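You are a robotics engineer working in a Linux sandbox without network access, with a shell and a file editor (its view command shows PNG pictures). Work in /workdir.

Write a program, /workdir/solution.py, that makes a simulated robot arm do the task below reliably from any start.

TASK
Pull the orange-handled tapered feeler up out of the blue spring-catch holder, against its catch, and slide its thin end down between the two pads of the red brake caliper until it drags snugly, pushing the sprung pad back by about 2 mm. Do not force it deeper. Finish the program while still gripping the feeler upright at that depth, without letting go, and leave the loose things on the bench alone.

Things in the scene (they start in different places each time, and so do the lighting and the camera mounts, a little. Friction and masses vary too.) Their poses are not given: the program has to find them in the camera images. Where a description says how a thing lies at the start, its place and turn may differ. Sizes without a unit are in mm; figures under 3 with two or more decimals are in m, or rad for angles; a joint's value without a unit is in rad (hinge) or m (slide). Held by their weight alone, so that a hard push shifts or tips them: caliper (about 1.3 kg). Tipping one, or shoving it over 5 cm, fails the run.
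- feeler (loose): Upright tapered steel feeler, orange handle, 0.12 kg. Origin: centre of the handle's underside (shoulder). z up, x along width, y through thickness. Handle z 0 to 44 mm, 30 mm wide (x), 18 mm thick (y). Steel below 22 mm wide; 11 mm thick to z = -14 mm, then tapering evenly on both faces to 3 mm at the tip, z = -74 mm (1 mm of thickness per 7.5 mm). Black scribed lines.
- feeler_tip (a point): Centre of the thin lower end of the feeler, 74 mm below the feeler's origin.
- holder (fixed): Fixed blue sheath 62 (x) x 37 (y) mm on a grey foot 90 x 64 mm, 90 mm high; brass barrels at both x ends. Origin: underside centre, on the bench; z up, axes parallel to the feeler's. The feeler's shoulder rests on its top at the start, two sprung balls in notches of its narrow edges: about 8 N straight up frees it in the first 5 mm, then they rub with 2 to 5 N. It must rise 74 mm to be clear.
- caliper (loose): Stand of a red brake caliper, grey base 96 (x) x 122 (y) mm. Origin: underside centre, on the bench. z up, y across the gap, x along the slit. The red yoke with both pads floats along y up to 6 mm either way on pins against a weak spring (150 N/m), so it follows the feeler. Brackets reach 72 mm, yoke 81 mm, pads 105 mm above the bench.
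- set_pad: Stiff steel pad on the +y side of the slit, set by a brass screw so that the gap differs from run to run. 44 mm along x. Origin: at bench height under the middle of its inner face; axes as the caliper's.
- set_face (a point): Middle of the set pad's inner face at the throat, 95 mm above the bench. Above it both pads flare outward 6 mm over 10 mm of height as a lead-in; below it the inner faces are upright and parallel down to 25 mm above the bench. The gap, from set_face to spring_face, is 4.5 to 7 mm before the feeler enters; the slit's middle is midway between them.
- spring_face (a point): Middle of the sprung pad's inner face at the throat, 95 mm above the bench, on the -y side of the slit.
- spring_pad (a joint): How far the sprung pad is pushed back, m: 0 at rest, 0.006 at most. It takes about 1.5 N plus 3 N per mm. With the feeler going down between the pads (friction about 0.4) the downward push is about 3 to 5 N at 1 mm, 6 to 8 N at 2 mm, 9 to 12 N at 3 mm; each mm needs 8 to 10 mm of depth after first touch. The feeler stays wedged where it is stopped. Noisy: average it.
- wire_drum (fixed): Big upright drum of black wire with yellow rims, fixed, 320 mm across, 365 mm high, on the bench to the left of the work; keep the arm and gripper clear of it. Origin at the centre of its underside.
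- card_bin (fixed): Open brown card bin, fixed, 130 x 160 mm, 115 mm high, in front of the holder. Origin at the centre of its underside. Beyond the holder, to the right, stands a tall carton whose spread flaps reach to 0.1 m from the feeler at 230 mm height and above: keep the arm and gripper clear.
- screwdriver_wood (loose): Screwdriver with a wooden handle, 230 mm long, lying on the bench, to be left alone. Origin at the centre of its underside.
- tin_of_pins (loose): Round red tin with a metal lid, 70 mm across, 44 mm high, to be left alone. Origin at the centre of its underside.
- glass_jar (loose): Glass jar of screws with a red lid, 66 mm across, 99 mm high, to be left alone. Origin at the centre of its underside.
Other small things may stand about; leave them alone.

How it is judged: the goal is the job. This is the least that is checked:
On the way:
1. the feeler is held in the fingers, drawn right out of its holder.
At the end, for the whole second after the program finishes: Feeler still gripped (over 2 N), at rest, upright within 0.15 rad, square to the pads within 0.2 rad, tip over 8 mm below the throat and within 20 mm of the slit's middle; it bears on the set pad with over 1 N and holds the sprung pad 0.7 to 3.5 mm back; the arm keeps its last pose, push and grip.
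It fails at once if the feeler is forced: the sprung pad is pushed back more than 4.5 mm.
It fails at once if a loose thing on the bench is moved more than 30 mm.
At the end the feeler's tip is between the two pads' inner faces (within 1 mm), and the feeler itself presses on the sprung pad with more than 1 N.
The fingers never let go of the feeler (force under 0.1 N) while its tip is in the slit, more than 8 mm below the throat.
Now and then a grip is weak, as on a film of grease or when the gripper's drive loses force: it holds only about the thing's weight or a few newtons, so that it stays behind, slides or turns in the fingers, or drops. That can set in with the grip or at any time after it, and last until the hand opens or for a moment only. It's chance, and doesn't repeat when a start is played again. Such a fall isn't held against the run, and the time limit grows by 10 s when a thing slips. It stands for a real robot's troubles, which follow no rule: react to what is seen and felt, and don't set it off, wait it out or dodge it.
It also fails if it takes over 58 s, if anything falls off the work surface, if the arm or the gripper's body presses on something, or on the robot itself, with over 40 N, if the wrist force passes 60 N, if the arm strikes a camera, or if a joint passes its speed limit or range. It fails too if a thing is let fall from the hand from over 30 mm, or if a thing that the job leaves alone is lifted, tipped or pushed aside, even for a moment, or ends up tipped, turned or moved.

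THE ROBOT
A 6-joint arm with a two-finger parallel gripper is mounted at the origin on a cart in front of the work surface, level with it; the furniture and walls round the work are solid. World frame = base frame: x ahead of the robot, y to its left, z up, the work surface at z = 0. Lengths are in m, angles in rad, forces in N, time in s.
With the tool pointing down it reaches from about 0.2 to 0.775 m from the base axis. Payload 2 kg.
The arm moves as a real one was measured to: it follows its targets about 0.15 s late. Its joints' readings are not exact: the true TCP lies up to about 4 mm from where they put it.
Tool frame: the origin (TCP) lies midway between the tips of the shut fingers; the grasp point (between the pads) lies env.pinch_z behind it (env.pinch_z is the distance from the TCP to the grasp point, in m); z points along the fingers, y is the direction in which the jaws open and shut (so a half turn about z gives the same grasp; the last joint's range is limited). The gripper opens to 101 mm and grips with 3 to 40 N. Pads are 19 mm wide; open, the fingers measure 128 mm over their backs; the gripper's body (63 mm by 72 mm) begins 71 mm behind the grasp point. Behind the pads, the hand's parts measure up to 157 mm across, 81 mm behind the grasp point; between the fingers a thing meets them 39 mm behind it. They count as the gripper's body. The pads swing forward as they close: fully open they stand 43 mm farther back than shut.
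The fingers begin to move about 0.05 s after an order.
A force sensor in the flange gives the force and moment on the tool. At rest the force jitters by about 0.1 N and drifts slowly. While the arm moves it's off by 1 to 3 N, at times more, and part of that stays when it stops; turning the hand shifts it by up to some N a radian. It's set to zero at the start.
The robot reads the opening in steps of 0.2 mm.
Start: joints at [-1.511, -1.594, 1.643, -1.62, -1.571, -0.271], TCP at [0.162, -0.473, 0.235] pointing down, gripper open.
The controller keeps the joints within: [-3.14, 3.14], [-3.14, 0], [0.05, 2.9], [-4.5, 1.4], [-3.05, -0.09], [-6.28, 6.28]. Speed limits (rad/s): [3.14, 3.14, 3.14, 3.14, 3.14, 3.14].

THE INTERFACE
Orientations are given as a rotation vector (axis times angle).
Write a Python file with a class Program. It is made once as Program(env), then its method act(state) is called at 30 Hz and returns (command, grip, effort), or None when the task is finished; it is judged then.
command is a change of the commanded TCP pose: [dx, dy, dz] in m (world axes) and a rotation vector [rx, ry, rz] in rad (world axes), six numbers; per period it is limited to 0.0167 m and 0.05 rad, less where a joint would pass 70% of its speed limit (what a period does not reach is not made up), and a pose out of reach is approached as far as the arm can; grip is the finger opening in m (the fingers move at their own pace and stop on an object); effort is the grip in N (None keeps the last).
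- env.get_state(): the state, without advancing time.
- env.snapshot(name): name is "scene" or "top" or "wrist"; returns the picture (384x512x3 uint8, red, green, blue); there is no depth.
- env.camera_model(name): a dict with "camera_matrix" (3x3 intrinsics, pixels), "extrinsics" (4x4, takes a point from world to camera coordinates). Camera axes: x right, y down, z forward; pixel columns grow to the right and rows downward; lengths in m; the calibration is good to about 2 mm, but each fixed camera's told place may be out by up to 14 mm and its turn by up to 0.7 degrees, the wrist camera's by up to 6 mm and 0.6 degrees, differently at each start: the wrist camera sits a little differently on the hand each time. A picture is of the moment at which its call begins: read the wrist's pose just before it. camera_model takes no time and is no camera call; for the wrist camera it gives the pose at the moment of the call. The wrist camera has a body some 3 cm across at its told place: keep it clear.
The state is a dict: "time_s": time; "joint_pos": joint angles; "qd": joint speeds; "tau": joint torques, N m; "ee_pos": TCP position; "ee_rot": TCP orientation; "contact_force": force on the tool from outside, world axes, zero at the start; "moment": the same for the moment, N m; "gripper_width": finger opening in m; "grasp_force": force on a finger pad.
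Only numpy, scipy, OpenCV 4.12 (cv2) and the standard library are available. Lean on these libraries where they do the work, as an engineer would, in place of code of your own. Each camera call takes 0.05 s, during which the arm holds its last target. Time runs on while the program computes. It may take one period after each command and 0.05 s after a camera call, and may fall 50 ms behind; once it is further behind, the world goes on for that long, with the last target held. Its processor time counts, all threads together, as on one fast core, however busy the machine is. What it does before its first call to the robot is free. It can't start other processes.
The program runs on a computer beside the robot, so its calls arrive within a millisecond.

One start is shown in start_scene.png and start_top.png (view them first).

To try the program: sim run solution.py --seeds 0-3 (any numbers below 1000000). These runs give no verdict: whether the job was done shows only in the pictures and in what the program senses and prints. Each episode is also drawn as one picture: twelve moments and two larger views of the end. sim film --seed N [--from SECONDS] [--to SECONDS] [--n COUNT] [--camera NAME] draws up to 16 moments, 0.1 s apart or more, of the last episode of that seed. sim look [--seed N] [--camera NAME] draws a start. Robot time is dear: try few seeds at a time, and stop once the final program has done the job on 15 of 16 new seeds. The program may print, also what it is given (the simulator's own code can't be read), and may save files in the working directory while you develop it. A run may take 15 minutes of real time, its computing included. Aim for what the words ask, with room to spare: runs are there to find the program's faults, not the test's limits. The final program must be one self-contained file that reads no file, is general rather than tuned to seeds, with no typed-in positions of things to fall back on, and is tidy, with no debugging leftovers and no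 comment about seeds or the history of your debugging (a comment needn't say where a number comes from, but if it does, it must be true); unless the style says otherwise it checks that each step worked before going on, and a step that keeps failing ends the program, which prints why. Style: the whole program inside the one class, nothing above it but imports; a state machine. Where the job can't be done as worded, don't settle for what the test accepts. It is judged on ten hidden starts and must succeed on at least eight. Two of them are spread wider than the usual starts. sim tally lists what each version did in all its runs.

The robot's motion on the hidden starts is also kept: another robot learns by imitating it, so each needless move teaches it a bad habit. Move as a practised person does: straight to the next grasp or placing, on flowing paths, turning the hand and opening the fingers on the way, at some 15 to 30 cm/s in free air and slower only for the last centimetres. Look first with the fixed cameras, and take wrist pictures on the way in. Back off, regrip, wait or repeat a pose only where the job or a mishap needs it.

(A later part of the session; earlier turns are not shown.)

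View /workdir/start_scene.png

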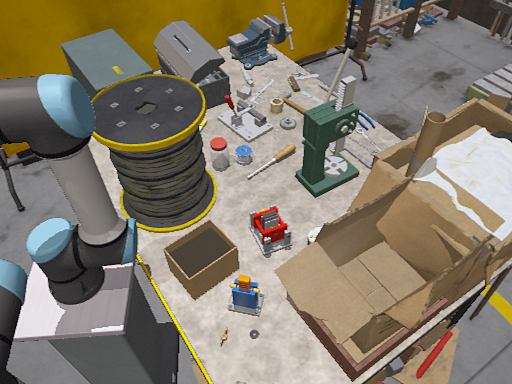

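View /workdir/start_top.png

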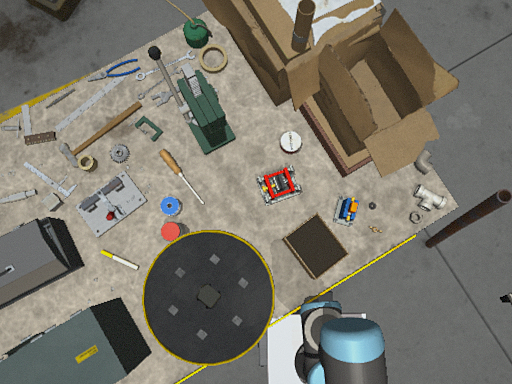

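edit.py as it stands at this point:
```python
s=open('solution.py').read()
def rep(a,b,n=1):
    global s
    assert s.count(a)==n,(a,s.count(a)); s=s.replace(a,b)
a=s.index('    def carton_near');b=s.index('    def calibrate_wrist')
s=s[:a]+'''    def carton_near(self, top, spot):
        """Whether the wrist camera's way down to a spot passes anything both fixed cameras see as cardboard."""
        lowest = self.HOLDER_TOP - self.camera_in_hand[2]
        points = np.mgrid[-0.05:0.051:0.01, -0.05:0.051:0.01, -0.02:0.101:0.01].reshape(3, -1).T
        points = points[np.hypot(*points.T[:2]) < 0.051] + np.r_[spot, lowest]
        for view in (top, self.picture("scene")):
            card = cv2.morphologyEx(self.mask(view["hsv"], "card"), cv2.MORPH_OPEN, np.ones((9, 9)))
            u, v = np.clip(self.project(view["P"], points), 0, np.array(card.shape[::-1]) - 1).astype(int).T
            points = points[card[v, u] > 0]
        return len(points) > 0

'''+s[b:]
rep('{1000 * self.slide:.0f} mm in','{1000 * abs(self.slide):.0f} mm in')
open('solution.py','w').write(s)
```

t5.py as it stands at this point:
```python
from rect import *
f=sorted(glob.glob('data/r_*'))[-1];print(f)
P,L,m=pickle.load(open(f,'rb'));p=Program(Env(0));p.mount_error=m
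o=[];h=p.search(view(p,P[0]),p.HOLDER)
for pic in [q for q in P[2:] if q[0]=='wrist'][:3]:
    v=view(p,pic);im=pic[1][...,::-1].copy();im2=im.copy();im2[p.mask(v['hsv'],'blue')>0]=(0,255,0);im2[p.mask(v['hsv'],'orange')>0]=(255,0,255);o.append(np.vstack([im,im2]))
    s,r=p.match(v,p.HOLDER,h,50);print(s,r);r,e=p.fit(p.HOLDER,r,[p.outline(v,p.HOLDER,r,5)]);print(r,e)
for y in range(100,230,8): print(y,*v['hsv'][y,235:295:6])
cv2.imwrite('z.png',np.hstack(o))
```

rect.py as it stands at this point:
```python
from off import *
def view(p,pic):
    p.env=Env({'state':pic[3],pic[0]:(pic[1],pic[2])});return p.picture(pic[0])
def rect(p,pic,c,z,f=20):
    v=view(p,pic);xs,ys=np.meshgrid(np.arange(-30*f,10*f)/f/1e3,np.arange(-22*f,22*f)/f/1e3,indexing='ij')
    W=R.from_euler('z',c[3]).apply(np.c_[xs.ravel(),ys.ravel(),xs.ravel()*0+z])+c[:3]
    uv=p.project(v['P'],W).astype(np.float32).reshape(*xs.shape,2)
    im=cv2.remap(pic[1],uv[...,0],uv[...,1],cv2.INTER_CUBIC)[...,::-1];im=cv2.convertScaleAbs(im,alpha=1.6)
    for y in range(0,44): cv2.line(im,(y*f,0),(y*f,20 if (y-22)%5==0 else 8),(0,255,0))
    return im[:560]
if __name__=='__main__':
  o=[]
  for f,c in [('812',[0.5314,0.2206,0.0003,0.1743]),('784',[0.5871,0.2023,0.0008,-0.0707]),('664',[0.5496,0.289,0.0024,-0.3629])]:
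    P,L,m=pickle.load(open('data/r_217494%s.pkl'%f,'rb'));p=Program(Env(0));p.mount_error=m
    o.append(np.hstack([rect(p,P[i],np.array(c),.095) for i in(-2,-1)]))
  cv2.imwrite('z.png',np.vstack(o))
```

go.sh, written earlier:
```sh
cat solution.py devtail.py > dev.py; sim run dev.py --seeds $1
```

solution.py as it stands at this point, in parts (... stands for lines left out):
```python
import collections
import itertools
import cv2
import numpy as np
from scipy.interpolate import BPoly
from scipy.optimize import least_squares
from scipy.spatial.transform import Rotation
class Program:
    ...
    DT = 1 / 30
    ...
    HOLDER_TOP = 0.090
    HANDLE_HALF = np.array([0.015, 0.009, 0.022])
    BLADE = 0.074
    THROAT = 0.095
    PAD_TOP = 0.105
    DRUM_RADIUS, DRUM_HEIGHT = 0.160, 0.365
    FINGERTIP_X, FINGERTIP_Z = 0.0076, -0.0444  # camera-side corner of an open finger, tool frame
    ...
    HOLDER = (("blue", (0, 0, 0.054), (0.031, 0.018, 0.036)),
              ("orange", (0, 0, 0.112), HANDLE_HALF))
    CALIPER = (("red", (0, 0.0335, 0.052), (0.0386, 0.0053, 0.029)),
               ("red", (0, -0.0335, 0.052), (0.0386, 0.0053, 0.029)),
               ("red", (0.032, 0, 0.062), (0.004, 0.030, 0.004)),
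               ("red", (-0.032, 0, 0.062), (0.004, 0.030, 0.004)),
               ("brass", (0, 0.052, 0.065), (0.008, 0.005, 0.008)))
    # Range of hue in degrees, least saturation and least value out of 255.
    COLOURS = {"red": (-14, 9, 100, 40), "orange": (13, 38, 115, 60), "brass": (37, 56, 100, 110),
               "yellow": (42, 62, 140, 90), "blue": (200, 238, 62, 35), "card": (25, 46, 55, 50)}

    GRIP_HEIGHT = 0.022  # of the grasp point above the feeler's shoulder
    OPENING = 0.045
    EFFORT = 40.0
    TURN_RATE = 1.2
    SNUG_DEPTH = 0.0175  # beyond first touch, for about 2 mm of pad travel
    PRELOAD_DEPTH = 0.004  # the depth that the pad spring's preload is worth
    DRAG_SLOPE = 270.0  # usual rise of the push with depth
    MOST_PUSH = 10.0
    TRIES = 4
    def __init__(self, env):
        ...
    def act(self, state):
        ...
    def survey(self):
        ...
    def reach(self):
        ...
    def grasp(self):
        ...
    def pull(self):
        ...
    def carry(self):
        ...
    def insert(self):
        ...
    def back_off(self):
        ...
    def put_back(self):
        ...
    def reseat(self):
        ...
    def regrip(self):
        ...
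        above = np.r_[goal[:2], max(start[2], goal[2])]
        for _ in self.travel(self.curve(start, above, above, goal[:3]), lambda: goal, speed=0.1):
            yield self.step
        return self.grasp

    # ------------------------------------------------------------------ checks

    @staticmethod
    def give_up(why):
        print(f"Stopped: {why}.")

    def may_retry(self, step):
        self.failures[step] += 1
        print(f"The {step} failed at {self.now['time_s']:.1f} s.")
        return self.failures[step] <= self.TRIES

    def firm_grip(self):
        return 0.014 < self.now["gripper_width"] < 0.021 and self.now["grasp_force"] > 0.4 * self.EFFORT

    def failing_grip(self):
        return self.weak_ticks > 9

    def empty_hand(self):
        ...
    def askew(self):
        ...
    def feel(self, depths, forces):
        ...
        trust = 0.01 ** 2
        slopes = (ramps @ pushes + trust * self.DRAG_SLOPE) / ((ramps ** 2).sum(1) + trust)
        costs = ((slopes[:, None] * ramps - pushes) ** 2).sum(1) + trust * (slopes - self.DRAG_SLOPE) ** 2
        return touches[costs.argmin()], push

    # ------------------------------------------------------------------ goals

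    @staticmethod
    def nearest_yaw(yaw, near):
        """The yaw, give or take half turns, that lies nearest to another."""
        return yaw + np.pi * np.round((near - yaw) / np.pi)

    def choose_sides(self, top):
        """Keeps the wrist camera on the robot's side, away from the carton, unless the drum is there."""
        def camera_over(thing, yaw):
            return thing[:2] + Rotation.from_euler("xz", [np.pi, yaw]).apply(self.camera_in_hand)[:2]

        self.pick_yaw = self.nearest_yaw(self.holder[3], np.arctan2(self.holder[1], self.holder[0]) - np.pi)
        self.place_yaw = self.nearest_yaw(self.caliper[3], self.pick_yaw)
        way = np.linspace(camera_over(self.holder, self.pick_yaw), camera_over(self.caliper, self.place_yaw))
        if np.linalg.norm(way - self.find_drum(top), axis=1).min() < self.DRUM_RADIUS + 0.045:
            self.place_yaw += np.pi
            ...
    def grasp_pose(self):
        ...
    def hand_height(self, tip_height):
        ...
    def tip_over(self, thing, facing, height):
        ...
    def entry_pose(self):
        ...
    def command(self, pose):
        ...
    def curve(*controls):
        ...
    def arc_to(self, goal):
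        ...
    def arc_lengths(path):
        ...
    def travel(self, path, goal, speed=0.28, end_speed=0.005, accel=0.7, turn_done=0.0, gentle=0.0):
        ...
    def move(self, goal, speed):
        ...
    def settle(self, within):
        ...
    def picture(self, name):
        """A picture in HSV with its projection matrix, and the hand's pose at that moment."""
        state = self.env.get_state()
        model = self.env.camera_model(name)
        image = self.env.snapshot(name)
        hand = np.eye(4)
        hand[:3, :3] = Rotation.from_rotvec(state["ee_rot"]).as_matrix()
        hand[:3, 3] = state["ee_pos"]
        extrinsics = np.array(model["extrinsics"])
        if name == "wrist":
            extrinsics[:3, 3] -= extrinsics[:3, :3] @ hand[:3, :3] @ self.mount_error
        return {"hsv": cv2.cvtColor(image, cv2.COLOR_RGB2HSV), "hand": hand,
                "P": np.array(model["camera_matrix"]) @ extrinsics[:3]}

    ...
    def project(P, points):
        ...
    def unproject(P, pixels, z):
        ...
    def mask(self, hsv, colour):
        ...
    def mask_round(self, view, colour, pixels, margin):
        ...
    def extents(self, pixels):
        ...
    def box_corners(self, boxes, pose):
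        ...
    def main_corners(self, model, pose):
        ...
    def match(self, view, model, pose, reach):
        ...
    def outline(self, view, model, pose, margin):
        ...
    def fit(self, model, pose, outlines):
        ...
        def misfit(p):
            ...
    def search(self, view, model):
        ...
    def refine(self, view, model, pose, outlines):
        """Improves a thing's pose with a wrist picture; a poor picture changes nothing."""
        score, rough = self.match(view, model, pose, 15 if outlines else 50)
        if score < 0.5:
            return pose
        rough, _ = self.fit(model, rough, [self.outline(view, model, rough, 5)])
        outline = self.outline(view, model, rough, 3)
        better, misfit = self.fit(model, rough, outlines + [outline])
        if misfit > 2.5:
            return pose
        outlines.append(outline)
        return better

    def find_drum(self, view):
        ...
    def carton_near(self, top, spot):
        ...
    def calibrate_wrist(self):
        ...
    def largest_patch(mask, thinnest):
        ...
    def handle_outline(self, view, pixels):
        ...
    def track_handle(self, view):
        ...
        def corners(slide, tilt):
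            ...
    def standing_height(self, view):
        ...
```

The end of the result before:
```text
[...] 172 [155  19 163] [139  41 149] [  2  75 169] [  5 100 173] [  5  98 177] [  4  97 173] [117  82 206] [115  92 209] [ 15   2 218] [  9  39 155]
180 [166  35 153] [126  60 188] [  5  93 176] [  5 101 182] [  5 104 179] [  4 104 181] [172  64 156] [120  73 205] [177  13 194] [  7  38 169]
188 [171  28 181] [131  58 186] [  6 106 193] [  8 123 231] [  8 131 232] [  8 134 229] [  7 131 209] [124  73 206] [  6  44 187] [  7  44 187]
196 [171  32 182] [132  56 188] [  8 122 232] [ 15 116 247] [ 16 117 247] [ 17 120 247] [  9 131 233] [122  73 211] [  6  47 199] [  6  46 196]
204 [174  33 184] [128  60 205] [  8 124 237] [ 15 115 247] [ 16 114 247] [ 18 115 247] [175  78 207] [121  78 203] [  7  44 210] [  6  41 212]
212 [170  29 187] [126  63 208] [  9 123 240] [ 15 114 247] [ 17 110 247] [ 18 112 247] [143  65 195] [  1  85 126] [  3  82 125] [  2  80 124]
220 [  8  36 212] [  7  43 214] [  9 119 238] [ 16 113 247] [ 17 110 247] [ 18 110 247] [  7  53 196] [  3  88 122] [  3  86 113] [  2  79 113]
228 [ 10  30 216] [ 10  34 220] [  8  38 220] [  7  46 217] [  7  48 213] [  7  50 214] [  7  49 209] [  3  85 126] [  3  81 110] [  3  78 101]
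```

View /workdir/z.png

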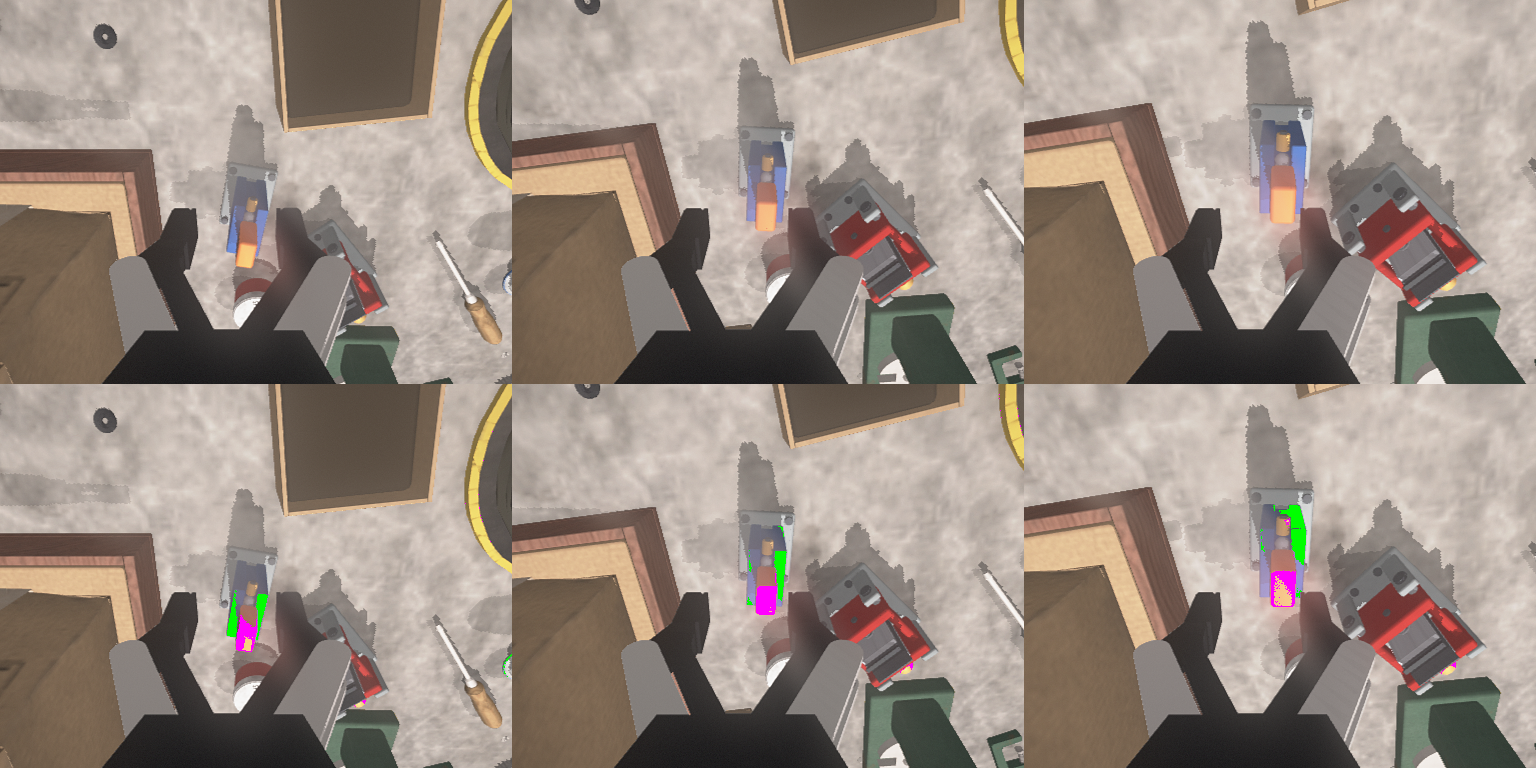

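```bash
cd /workdir; cp solution.py v14.py; cat > edit.py <<'E'
s=open('v14.py').read()
def rep(a,b,n=1):
    global s
    assert s.count(a)==n,(a,s.count(a)); s=s.replace(a,b)
rep('''@ self.mount_error
''','''@ self.mount_error
            image = self.without_glare(image)
''')
rep('''    @staticmethod
    def project(''','''    @staticmethod
    def without_glare(image):
        """Takes off most of the veil that glare lays over a picture, judged by the darkest light nearby."""
        light = np.square(image, dtype=np.float32)
        darkest = cv2.erode(cv2.resize(light, None, fx=0.25, fy=0.25, interpolation=cv2.INTER_AREA), np.ones((11, 11)))
        veil = cv2.resize(cv2.GaussianBlur(darkest, (0, 0), 2), image.shape[1::-1])
        return np.uint8(np.sqrt(np.maximum(light - 0.8 * veil, 0.15 * light)))

    @staticmethod
    def project(''')
open('solution.py','w').write(s)
E
python3 edit.py; cat >> t5.py <<'E'
cv2.imwrite('z.png',np.vstack([np.hstack(o),np.hstack([p.without_glare(q[1])[...,::-1] for q in P[2:5]])]))
E
python3 t5.py | head -7; cat > t6.py <<'E'
from rect import *
import v14
for f in sorted(glob.glob('data/r_*')):
    P,L,m=pickle.load(open(f,'rb'));row=[];res=[]
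    st={round(l[0]['time_s'],3):l[2] for l in L}
    for C in (v14.Program,Program):
        p=C(Env(0));p.mount_error=m
        top=view(p,P[0]);h,c=p.search(top,p.HOLDER),p.search(top,p.CALIPER)
        o=[];o2=[];hand=[]
        for pic in P[2:5]: h=p.refine(view(p,pic),p.HOLDER,h,o)
        k=[i for i,pic in enumerate(P) if st.get(round(pic[3]['time_s'],3))=='carry'][-3:]
        for i in k: c=p.refine(view(p,P[i]),p.CALIPER,c,o2)
        for pic in P[5:]:
            if pic[3]['gripper_width']<.019: hand.append([p.track_handle(view(p,pic)),p.slide*1e3,p.tilt])
        hand=np.array(hand or [[1,0,0]]);res.append(np.r_[h[[0,1,3]],c[[0,1,3]]])
        row.append('%d %d miss %d sl %.1f tilt %.3f'%(len(o),len(o2),(hand[:,0]==0).sum(),abs(hand[:,1]).max(),abs(hand[:,2]).max()))
    print(f[-10:-4],' | '.join(row),((res[1]-res[0])*1e3).round(1))
E
python3 t6.py
```

View /workdir/z.png

```text
data/r_221257040.pkl
0.5250257253646851 [ 0.597   0.0369  0.     -2.7837]
[ 0.5942  0.0347  0.     -2.8461] 1.5137164891682318
0.4813404381275177 [ 0.5911  0.0352  0.     -2.7837]
[ 0.5913  0.0328  0.     -2.8091] 0.6855460191775578
0.5260154008865356 [ 0.5909  0.0363  0.     -2.7837]
[ 0.5915  0.0334  0.     -2.8266] 1.20317327673731
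494664 2 3 miss 0 sl 0.2 tilt 0.011 | 2 3 miss 0 sl 0.3 tilt 0.011 [ 0.2  0.1 -4.4  0.2  0.1  0.2]
494784 3 3 miss 0 sl 1.5 tilt 0.029 | 3 3 miss 0 sl 1.5 tilt 0.030 [ 0.2 -0.1  2.6  0.1  0.  -1.7]
494812 2 3 miss 0 sl 0.2 tilt 0.017 | 2 3 miss 0 sl 0.2 tilt 0.017 [ 0.1  0.1 -5.8  0.  -0.  -2.1]
878948 3 3 miss 0 sl 0.2 tilt 0.009 | 3 3 miss 0 sl 0.2 tilt 0.014 [ 0.2 -0.1 -0.3 -0.  -0.   0.2]
879359 3 3 miss 0 sl 0.4 tilt 0.011 | 3 3 miss 0 sl 0.3 tilt 0.012 [ 0.   0.  -1.8  0.1  0.   1.3]
879397 3 3 miss 0 sl 0.3 tilt 0.014 | 3 3 miss 0 sl 0.4 tilt 0.015 [ 0.3  0.3 -3.   0.  -0.  -0.2]
880020 3 3 miss 0 sl 0.2 tilt 0.022 | 3 3 miss 0 sl 0.1 tilt 0.023 [ 0.3 -0.1 -3.   0.1  0.1 -0.3]
971789 3 3 miss 0 sl 0.3 tilt 0.011 | 3 3 miss 0 sl 0.3 tilt 0.010 [-0.2  0.2  7.1 -0.   0.   1.7]
977215 3 3 miss 0 sl 0.2 tilt 0.012 | 3 3 miss 0 sl 0.4 tilt 0.011 [ 0.3  0.1 -1.   0.1  0.  -1.1]
978366 3 3 miss 0 sl 0.5 tilt 0.017 | 3 3 miss 0 sl 0.3 tilt 0.011 [ 0.1 -0.2  3.2 -0.  -0.   0.2]
980206 3 3 miss 0 sl 0.1 tilt 0.016 | 3 3 miss 0 sl 0.1 tilt 0.016 [ 0.2  0.  -1.5  0.3  0.1  0.5]
038364 3 3 miss 0 sl 0.1 tilt 0.016 | 3 3 miss 0 sl 0.1 tilt 0.018 [-0.3  0.3  2.2 -0.   0.  -0.9]
045742 3 3 miss 0 sl 0.2 tilt 0.011 | 3 3 miss 0 sl 0.2 tilt 0.013 [ 0.1  0.1  0.4  0.1  0.1 -0.1]
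588680 3 3 miss 0 sl 0.1 tilt 0.018 | 3 3 miss 0 sl 0.1 tilt 0.020 [ 0.  -0.   1.6  0.   0.   0.1]
588964 3 3 miss 0 sl 0.2 tilt 0.015 | 3 3 miss 0 sl 0.3 tilt 0.015 [ 0.2 -0.2 -2.2  0.  -0.1 -1.7]
589170 3 3 miss 0 sl 2.3 tilt 0.011 | 3 3 miss 0 sl 2.3 tilt 0.012 [ 0.1  0.   0.2  0.   0.  -0.5]
589275 3 0 miss 0 sl 0.0 tilt 0.000 | 3 0 miss 0 sl 0.0 tilt 0.000 [-0.4  0.5 -2.9  0.   0.   0. ]
652725 2 3 miss 0 sl 0.2 tilt 0.013 | 2 3 miss 0 sl 0.3 tilt 0.014 [ 0.4 -0.3 -0.   0.   0.1  2.1]
694864 3 3 miss 0 sl 0.1 tilt 0.015 | 3 3 miss 0 sl 0.1 tilt 0.016 [ 0.2  0.1  1.2  0.1 -0.   0.6]
702458 3 3 miss 0 sl 0.3 tilt 0.015 | 2 3 miss 0 sl 0.2 tilt 0.019 [ 0.6  1.5  5.6 -0.   0.  -1.7]
725977 2 3 miss 0 sl 0.1 tilt 0.014 | 3 3 miss 0 sl 0.1 tilt 0.014 [ 0.1  0.3  4.1 -0.   0.  -1.2]
021676 2 3 miss 0 sl 2.1 tilt 0.017 | 2 3 miss 0 sl 2.1 tilt 0.017 [ 0.6 -0.3  1.9  0.   0.  -0.3]
221762 3 3 miss 0 sl 29.6 tilt 0.102 | 3 3 miss 0 sl 29.6 tilt 0.101 [-0.3  0.1  4.2 -0.   0.1  0.1]
354637 3 3 miss 0 sl 27.7 tilt 0.043 | 3 3 miss 0 sl 27.7 tilt 0.045 [ 0.1  0.  -2.3  0.   0.   1.9]
436102 3 3 miss 0 sl 3.0 tilt 0.020 | 3 3 miss 0 sl 3.0 tilt 0.021 [ 0.4 -0.1 -8.9  0.   0.  -0.3]
544755 3 3 miss 0 sl 7.0 tilt 0.043 | 3 3 miss 0 sl 7.0 tilt 0.043 [0.2 0.  0.3 0.  0.  3.2]
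749966 3 3 miss 0 sl 2.3 tilt 0.012 | 3 3 miss 0 sl 2.3 tilt 0.013 [-0.   0.   4.5 -0.  -0.  -0.9]
257040 0 0 miss 0 sl 0.0 tilt 0.000 | 3 0 miss 0 sl 0.0 tilt 0.000 [  7.1  17.4 -55.5   0.    0.    0. ]
```

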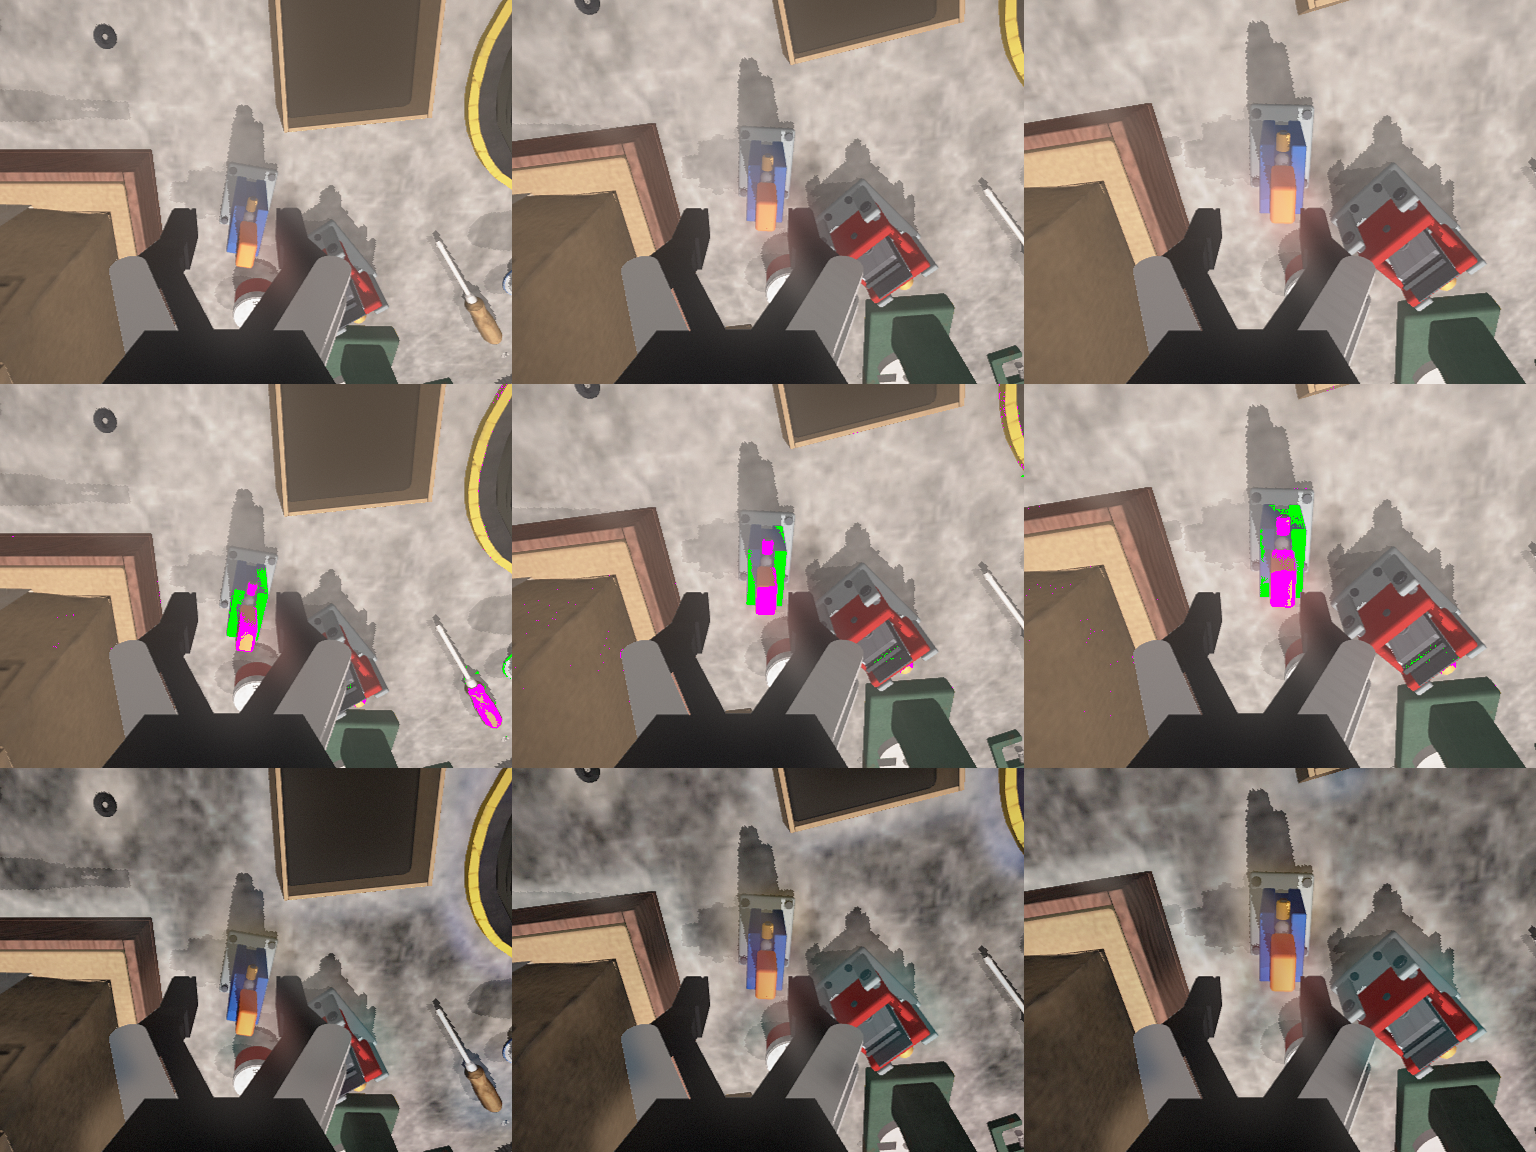

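```bash
cd /workdir; sed -i 's/"blue": (200, 238, 62, 35)/"blue": (200, 275, 58, 35)/; s/if score < 0.5:/if score < 0.4:/' solution.py; python3 t5.py | head -7; python3 t6.py; python3 - <<'E'
from rect import *
import v14
for f in sorted(glob.glob('data/r_*')):
    P,L,m=pickle.load(open(f,'rb'));r=[]
    for C in(v14.Program,Program):
        p=C(Env({'state':P[1][3],'wrist':P[1][1:3]}));p.now=P[1][3];p.calibrate_wrist();r.append(p.mount_error*1e3)
    print((r[1]-r[0]).round(1),end=' ')
E
```

```text
data/r_221257040.pkl
0.5539478063583374 [ 0.596   0.0362  0.     -2.8008]
[ 0.5941  0.0347  0.     -2.8446] 1.5206869982409685
0.5274637937545776 [ 0.5992  0.0385  0.     -2.8008]
[ 0.5921  0.0333  0.     -2.8216] 1.032405778537857
0.5741660594940186 [ 0.5912  0.0364  0.     -2.8008]
[ 0.5915  0.0335  0.     -2.8186] 0.824261949061107
494664 2 3 miss 0 sl 0.2 tilt 0.011 | 2 3 miss 0 sl 0.3 tilt 0.011 [ 0.2  0.1 -4.5  0.2  0.1  0.2]
494784 3 3 miss 0 sl 1.5 tilt 0.029 | 3 3 miss 0 sl 1.5 tilt 0.030 [-0.1  0.1 -0.6  0.1  0.  -1.7]
494812 2 3 miss 0 sl 0.2 tilt 0.017 | 2 3 miss 0 sl 0.2 tilt 0.017 [ 0.1  0.  -3.5  0.  -0.  -2.1]
878948 3 3 miss 0 sl 0.2 tilt 0.009 | 3 3 miss 0 sl 0.2 tilt 0.014 [ 0.1 -0.1  0.  -0.  -0.   0.2]
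879359 3 3 miss 0 sl 0.4 tilt 0.011 | 3 3 miss 0 sl 0.3 tilt 0.012 [ 0.   0.  -0.4  0.1  0.   1.3]
879397 3 3 miss 0 sl 0.3 tilt 0.014 | 3 3 miss 0 sl 0.4 tilt 0.015 [ 0.1  0.1  4.4  0.  -0.  -0.2]
880020 3 3 miss 0 sl 0.2 tilt 0.022 | 3 3 miss 0 sl 0.1 tilt 0.023 [ 0.1 -0.  -1.8  0.1  0.1 -0.3]
971789 3 3 miss 0 sl 0.3 tilt 0.011 | 3 3 miss 0 sl 0.3 tilt 0.010 [-0.2  0.1  8.3 -0.   0.   1.7]
977215 3 3 miss 0 sl 0.2 tilt 0.012 | 3 3 miss 0 sl 0.4 tilt 0.011 [ 0.4 -0.1 -2.5  0.1  0.  -1.1]
978366 3 3 miss 0 sl 0.5 tilt 0.017 | 3 3 miss 0 sl 0.3 tilt 0.011 [-0.1 -0.3  0.6 -0.  -0.   0.2]
980206 3 3 miss 0 sl 0.1 tilt 0.016 | 3 3 miss 0 sl 0.1 tilt 0.016 [ 0.2  0.  -0.1  0.3  0.1  0.5]
038364 3 3 miss 0 sl 0.1 tilt 0.016 | 3 3 miss 0 sl 0.1 tilt 0.018 [ 0.   0.3 -5.  -0.   0.  -0.9]
045742 3 3 miss 0 sl 0.2 tilt 0.011 | 3 3 miss 0 sl 0.2 tilt 0.013 [ 0.1 -0.  -3.8  0.1  0.1 -0.1]
588680 3 3 miss 0 sl 0.1 tilt 0.018 | 3 3 miss 0 sl 0.1 tilt 0.020 [-0.  -0.1  1.8  0.   0.   0.1]
588964 3 3 miss 0 sl 0.2 tilt 0.015 | 3 3 miss 0 sl 0.3 tilt 0.015 [ 0.2 -0.2 -3.8  0.  -0.1 -1.7]
589170 3 3 miss 0 sl 2.3 tilt 0.011 | 3 3 miss 0 sl 2.3 tilt 0.012 [ 0.   0.1 -0.2  0.   0.  -0.5]
589275 3 0 miss 0 sl 0.0 tilt 0.000 | 3 0 miss 0 sl 0.0 tilt 0.000 [-0.5  0.5 -4.4  0.   0.   0. ]
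652725 2 3 miss 0 sl 0.2 tilt 0.013 | 2 3 miss 0 sl 0.3 tilt 0.014 [ 0.4 -0.3 -0.1  0.   0.1  2.1]
694864 3 3 miss 0 sl 0.1 tilt 0.015 | 3 3 miss 0 sl 0.1 tilt 0.016 [ 0.1 -0.  -3.1  0.1 -0.   0.6]
702458 3 3 miss 0 sl 0.3 tilt 0.015 | 3 3 miss 0 sl 0.2 tilt 0.019 [-0.4  0.7 -2.2 -0.   0.  -1.7]
725977 2 3 miss 0 sl 0.1 tilt 0.014 | 3 3 miss 0 sl 0.1 tilt 0.014 [ 0.2 -0.1 -0.9 -0.   0.  -1.2]
021676 2 3 miss 0 sl 2.1 tilt 0.017 | 2 3 miss 0 sl 2.1 tilt 0.017 [ 0.5 -0.3 -3.9  0.   0.  -0.3]
221762 3 3 miss 0 sl 29.6 tilt 0.102 | 3 3 miss 0 sl 29.6 tilt 0.101 [-0.4  0.2  4.7 -0.   0.1  0.1]
354637 3 3 miss 0 sl 27.7 tilt 0.043 | 3 3 miss 0 sl 27.7 tilt 0.045 [ 0.1  0.  -1.8  0.   0.   1.9]
436102 3 3 miss 0 sl 3.0 tilt 0.020 | 3 3 miss 0 sl 3.0 tilt 0.021 [ 0.4 -0.1 -8.8  0.   0.  -0.3]
544755 3 3 miss 0 sl 7.0 tilt 0.043 | 3 3 miss 0 sl 7.0 tilt 0.043 [0.2 0.  0.4 0.  0.  3.2]
749966 3 3 miss 0 sl 2.3 tilt 0.012 | 3 3 miss 0 sl 2.3 tilt 0.013 [-0.1 -0.   4.3 -0.  -0.  -0.9]
257040 0 0 miss 0 sl 0.0 tilt 0.000 | 3 0 miss 0 sl 0.0 tilt 0.000 [  6.9  17.3 -41.7   0.    0.    0. ]
[0. 0. 0.] [0. 0. 0.] [0. 0. 0.] [ 0.8  0.3 -0.4] [ 0.6 -0.2 -0.5] [0. 0. 0.] [0.2 0.  0.1] [0. 0. 0.] [0. 0. 0.] [0. 0. 0.] [0. 0. 0.] [0. 0. 0.] [0. 0. 0.] [0. 0. 0.] [0.2 0.  0.1] [0. 0. 0.] [0. 0. 0.] [0. 0. 0.] [0. 0. 0.] [0. 0. 0.] [0. 0. 0.] [0. 0. 0.] [0. 0. 0.] [0.2 0.  0.1] [0.2 0.  0.1] [0. 0. 0.] [0. 0. 0.] [0.2 0.  0.1]
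```

```bash
cd /workdir; sh go.sh 301-301 | cut -c1-150
```

```text
seed 301: ran (8.42 s, 0.08 s of it while the program computed)
  peaks (forces smoothed over 0.04 s; joint_speed as a share of its limit): {'wrist_N': 21.97, 'joint_speed': 0.46}
  printed:
    data/r_221510951.pkl
    sides [-2.8  -3.51] mount [ 1.1  1.1 -1.3]
      2.55 refine True [ 0.595   0.0352  0.     -2.877 ] [ 10.0205  18.744    0.     -76.17  ]
      2.8 refine True [ 0.5915  0.0331  0.     -2.8095] [-3.545  -2.06    0.     67.5012]
      4.87 hand True 2.7 0.16 0.1298 -5.3
      5.12 hand True 2.6 0.164 0.154 -5.5
    5.27 put_back [0.5912 0.0333 0.1686] [ 1.1686  2.2886 -2.261 ] 35.9 0.017034
      5.47 hand True 2.9 0.2 0.1829 -0.9
      6.38 hand True 2.7 0.163 0.1812 -1.3
    6.57 reseat [0.5742 0.0277 0.1747] [ 0.3486  2.3728 -1.3423] 35.9 0.017034
      6.7 hand True 2.3 0.174 0.1733 -1.3
    Stopped: the feeler does not go back into the holder.
    7.12 None [0.5799 0.0281 0.1669] [ 1.5567 -5.1574 23.0838] 38.8 0.017034
seed 301 drawn, picture: /workdir/pics/film_75_301.png
1 run
```

```bash
cd /workdir; cat > t7.py <<'E'
from rect import *
P,L,m=pickle.load(open('data/r_221510951.pkl','rb'));p=Program(Env(0));p.mount_error=m
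o=[]
for pic in P[5:11]:
    v=view(p,pic);im=pic[1][...,::-1].copy();d=p.without_glare(pic[1])[...,::-1];im2=d.copy();im2[p.mask(v['hsv'],'orange')>0]=(255,0,255)
    o.append(cv2.resize(np.vstack([x[140:300,185:295] for x in(im,d,im2)]),None,fx=3,fy=3))
    print(p.track_handle(v),p.slide,p.tilt,*v['hsv'][184:280:8,238])
print(p.handle_bias[::6])
cv2.imwrite('z.png',np.hstack(o))
E
python3 t7.py
```

View /workdir/z.png

```text
True 0.0 0.0 [157  19 118] [  6 130 135] [  6 137 145] [  7 151 150] [  7 161 152] [  9 178 175] [ 21 137 226] [ 22 136 225] [ 18 147 226] [ 18 146 229] [ 20 141 232] [ 18 144 234]
True -0.00010148657177512056 0.02898352524166817 [159  23 113] [  6 133 134] [  6 135 142] [  7 146 150] [  7 159 152] [ 10 178 175] [ 21 137 227] [ 22 134 225] [ 18 147 226] [ 18 145 229] [ 18 145 232] [ 18 144 235]
True 0.0026994663395042873 0.16018876057607556 [141  18 138] [  3 110 132] [  4 119 139] [  5 130 147] [  6 147 153] [  9 170 171] [ 21 134 226] [ 22 137 226] [ 18 148 227] [ 18 146 229] [ 18 146 232] [ 18 147 235]
True 0.0026145960799438244 0.1644910197922905 [138  18 139] [  2 101 134] [  4 115 142] [  5 126 148] [  7 147 153] [  9 173 168] [ 20 138 226] [ 21 137 226] [ 18 147 227] [ 17 149 230] [ 18 145 232] [ 18 147 235]
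True 0.0028618359528906393 0.19997416175893554 [143  15 135] [  3  98 133] [  5 110 144] [  6 128 147] [  7 145 156] [  9 168 170] [ 21 137 225] [ 22 136 225] [ 18 146 226] [ 18 147 229] [ 18 147 232] [ 18 146 234]
True 0.0026690074307273316 0.16285148730387797 [135  22 138] [  3 102 133] [  5 114 139] [  6 128 143] [  6 143 150] [  9 169 172] [ 20 140 228] [ 20 138 227] [ 17 153 228] [ 17 149 230] [ 17 148 233] [ 20 137 235]
[0.3832 3.4502 0.7673 2.7268 0.0698 6.4348 9.866  9.9879]
```

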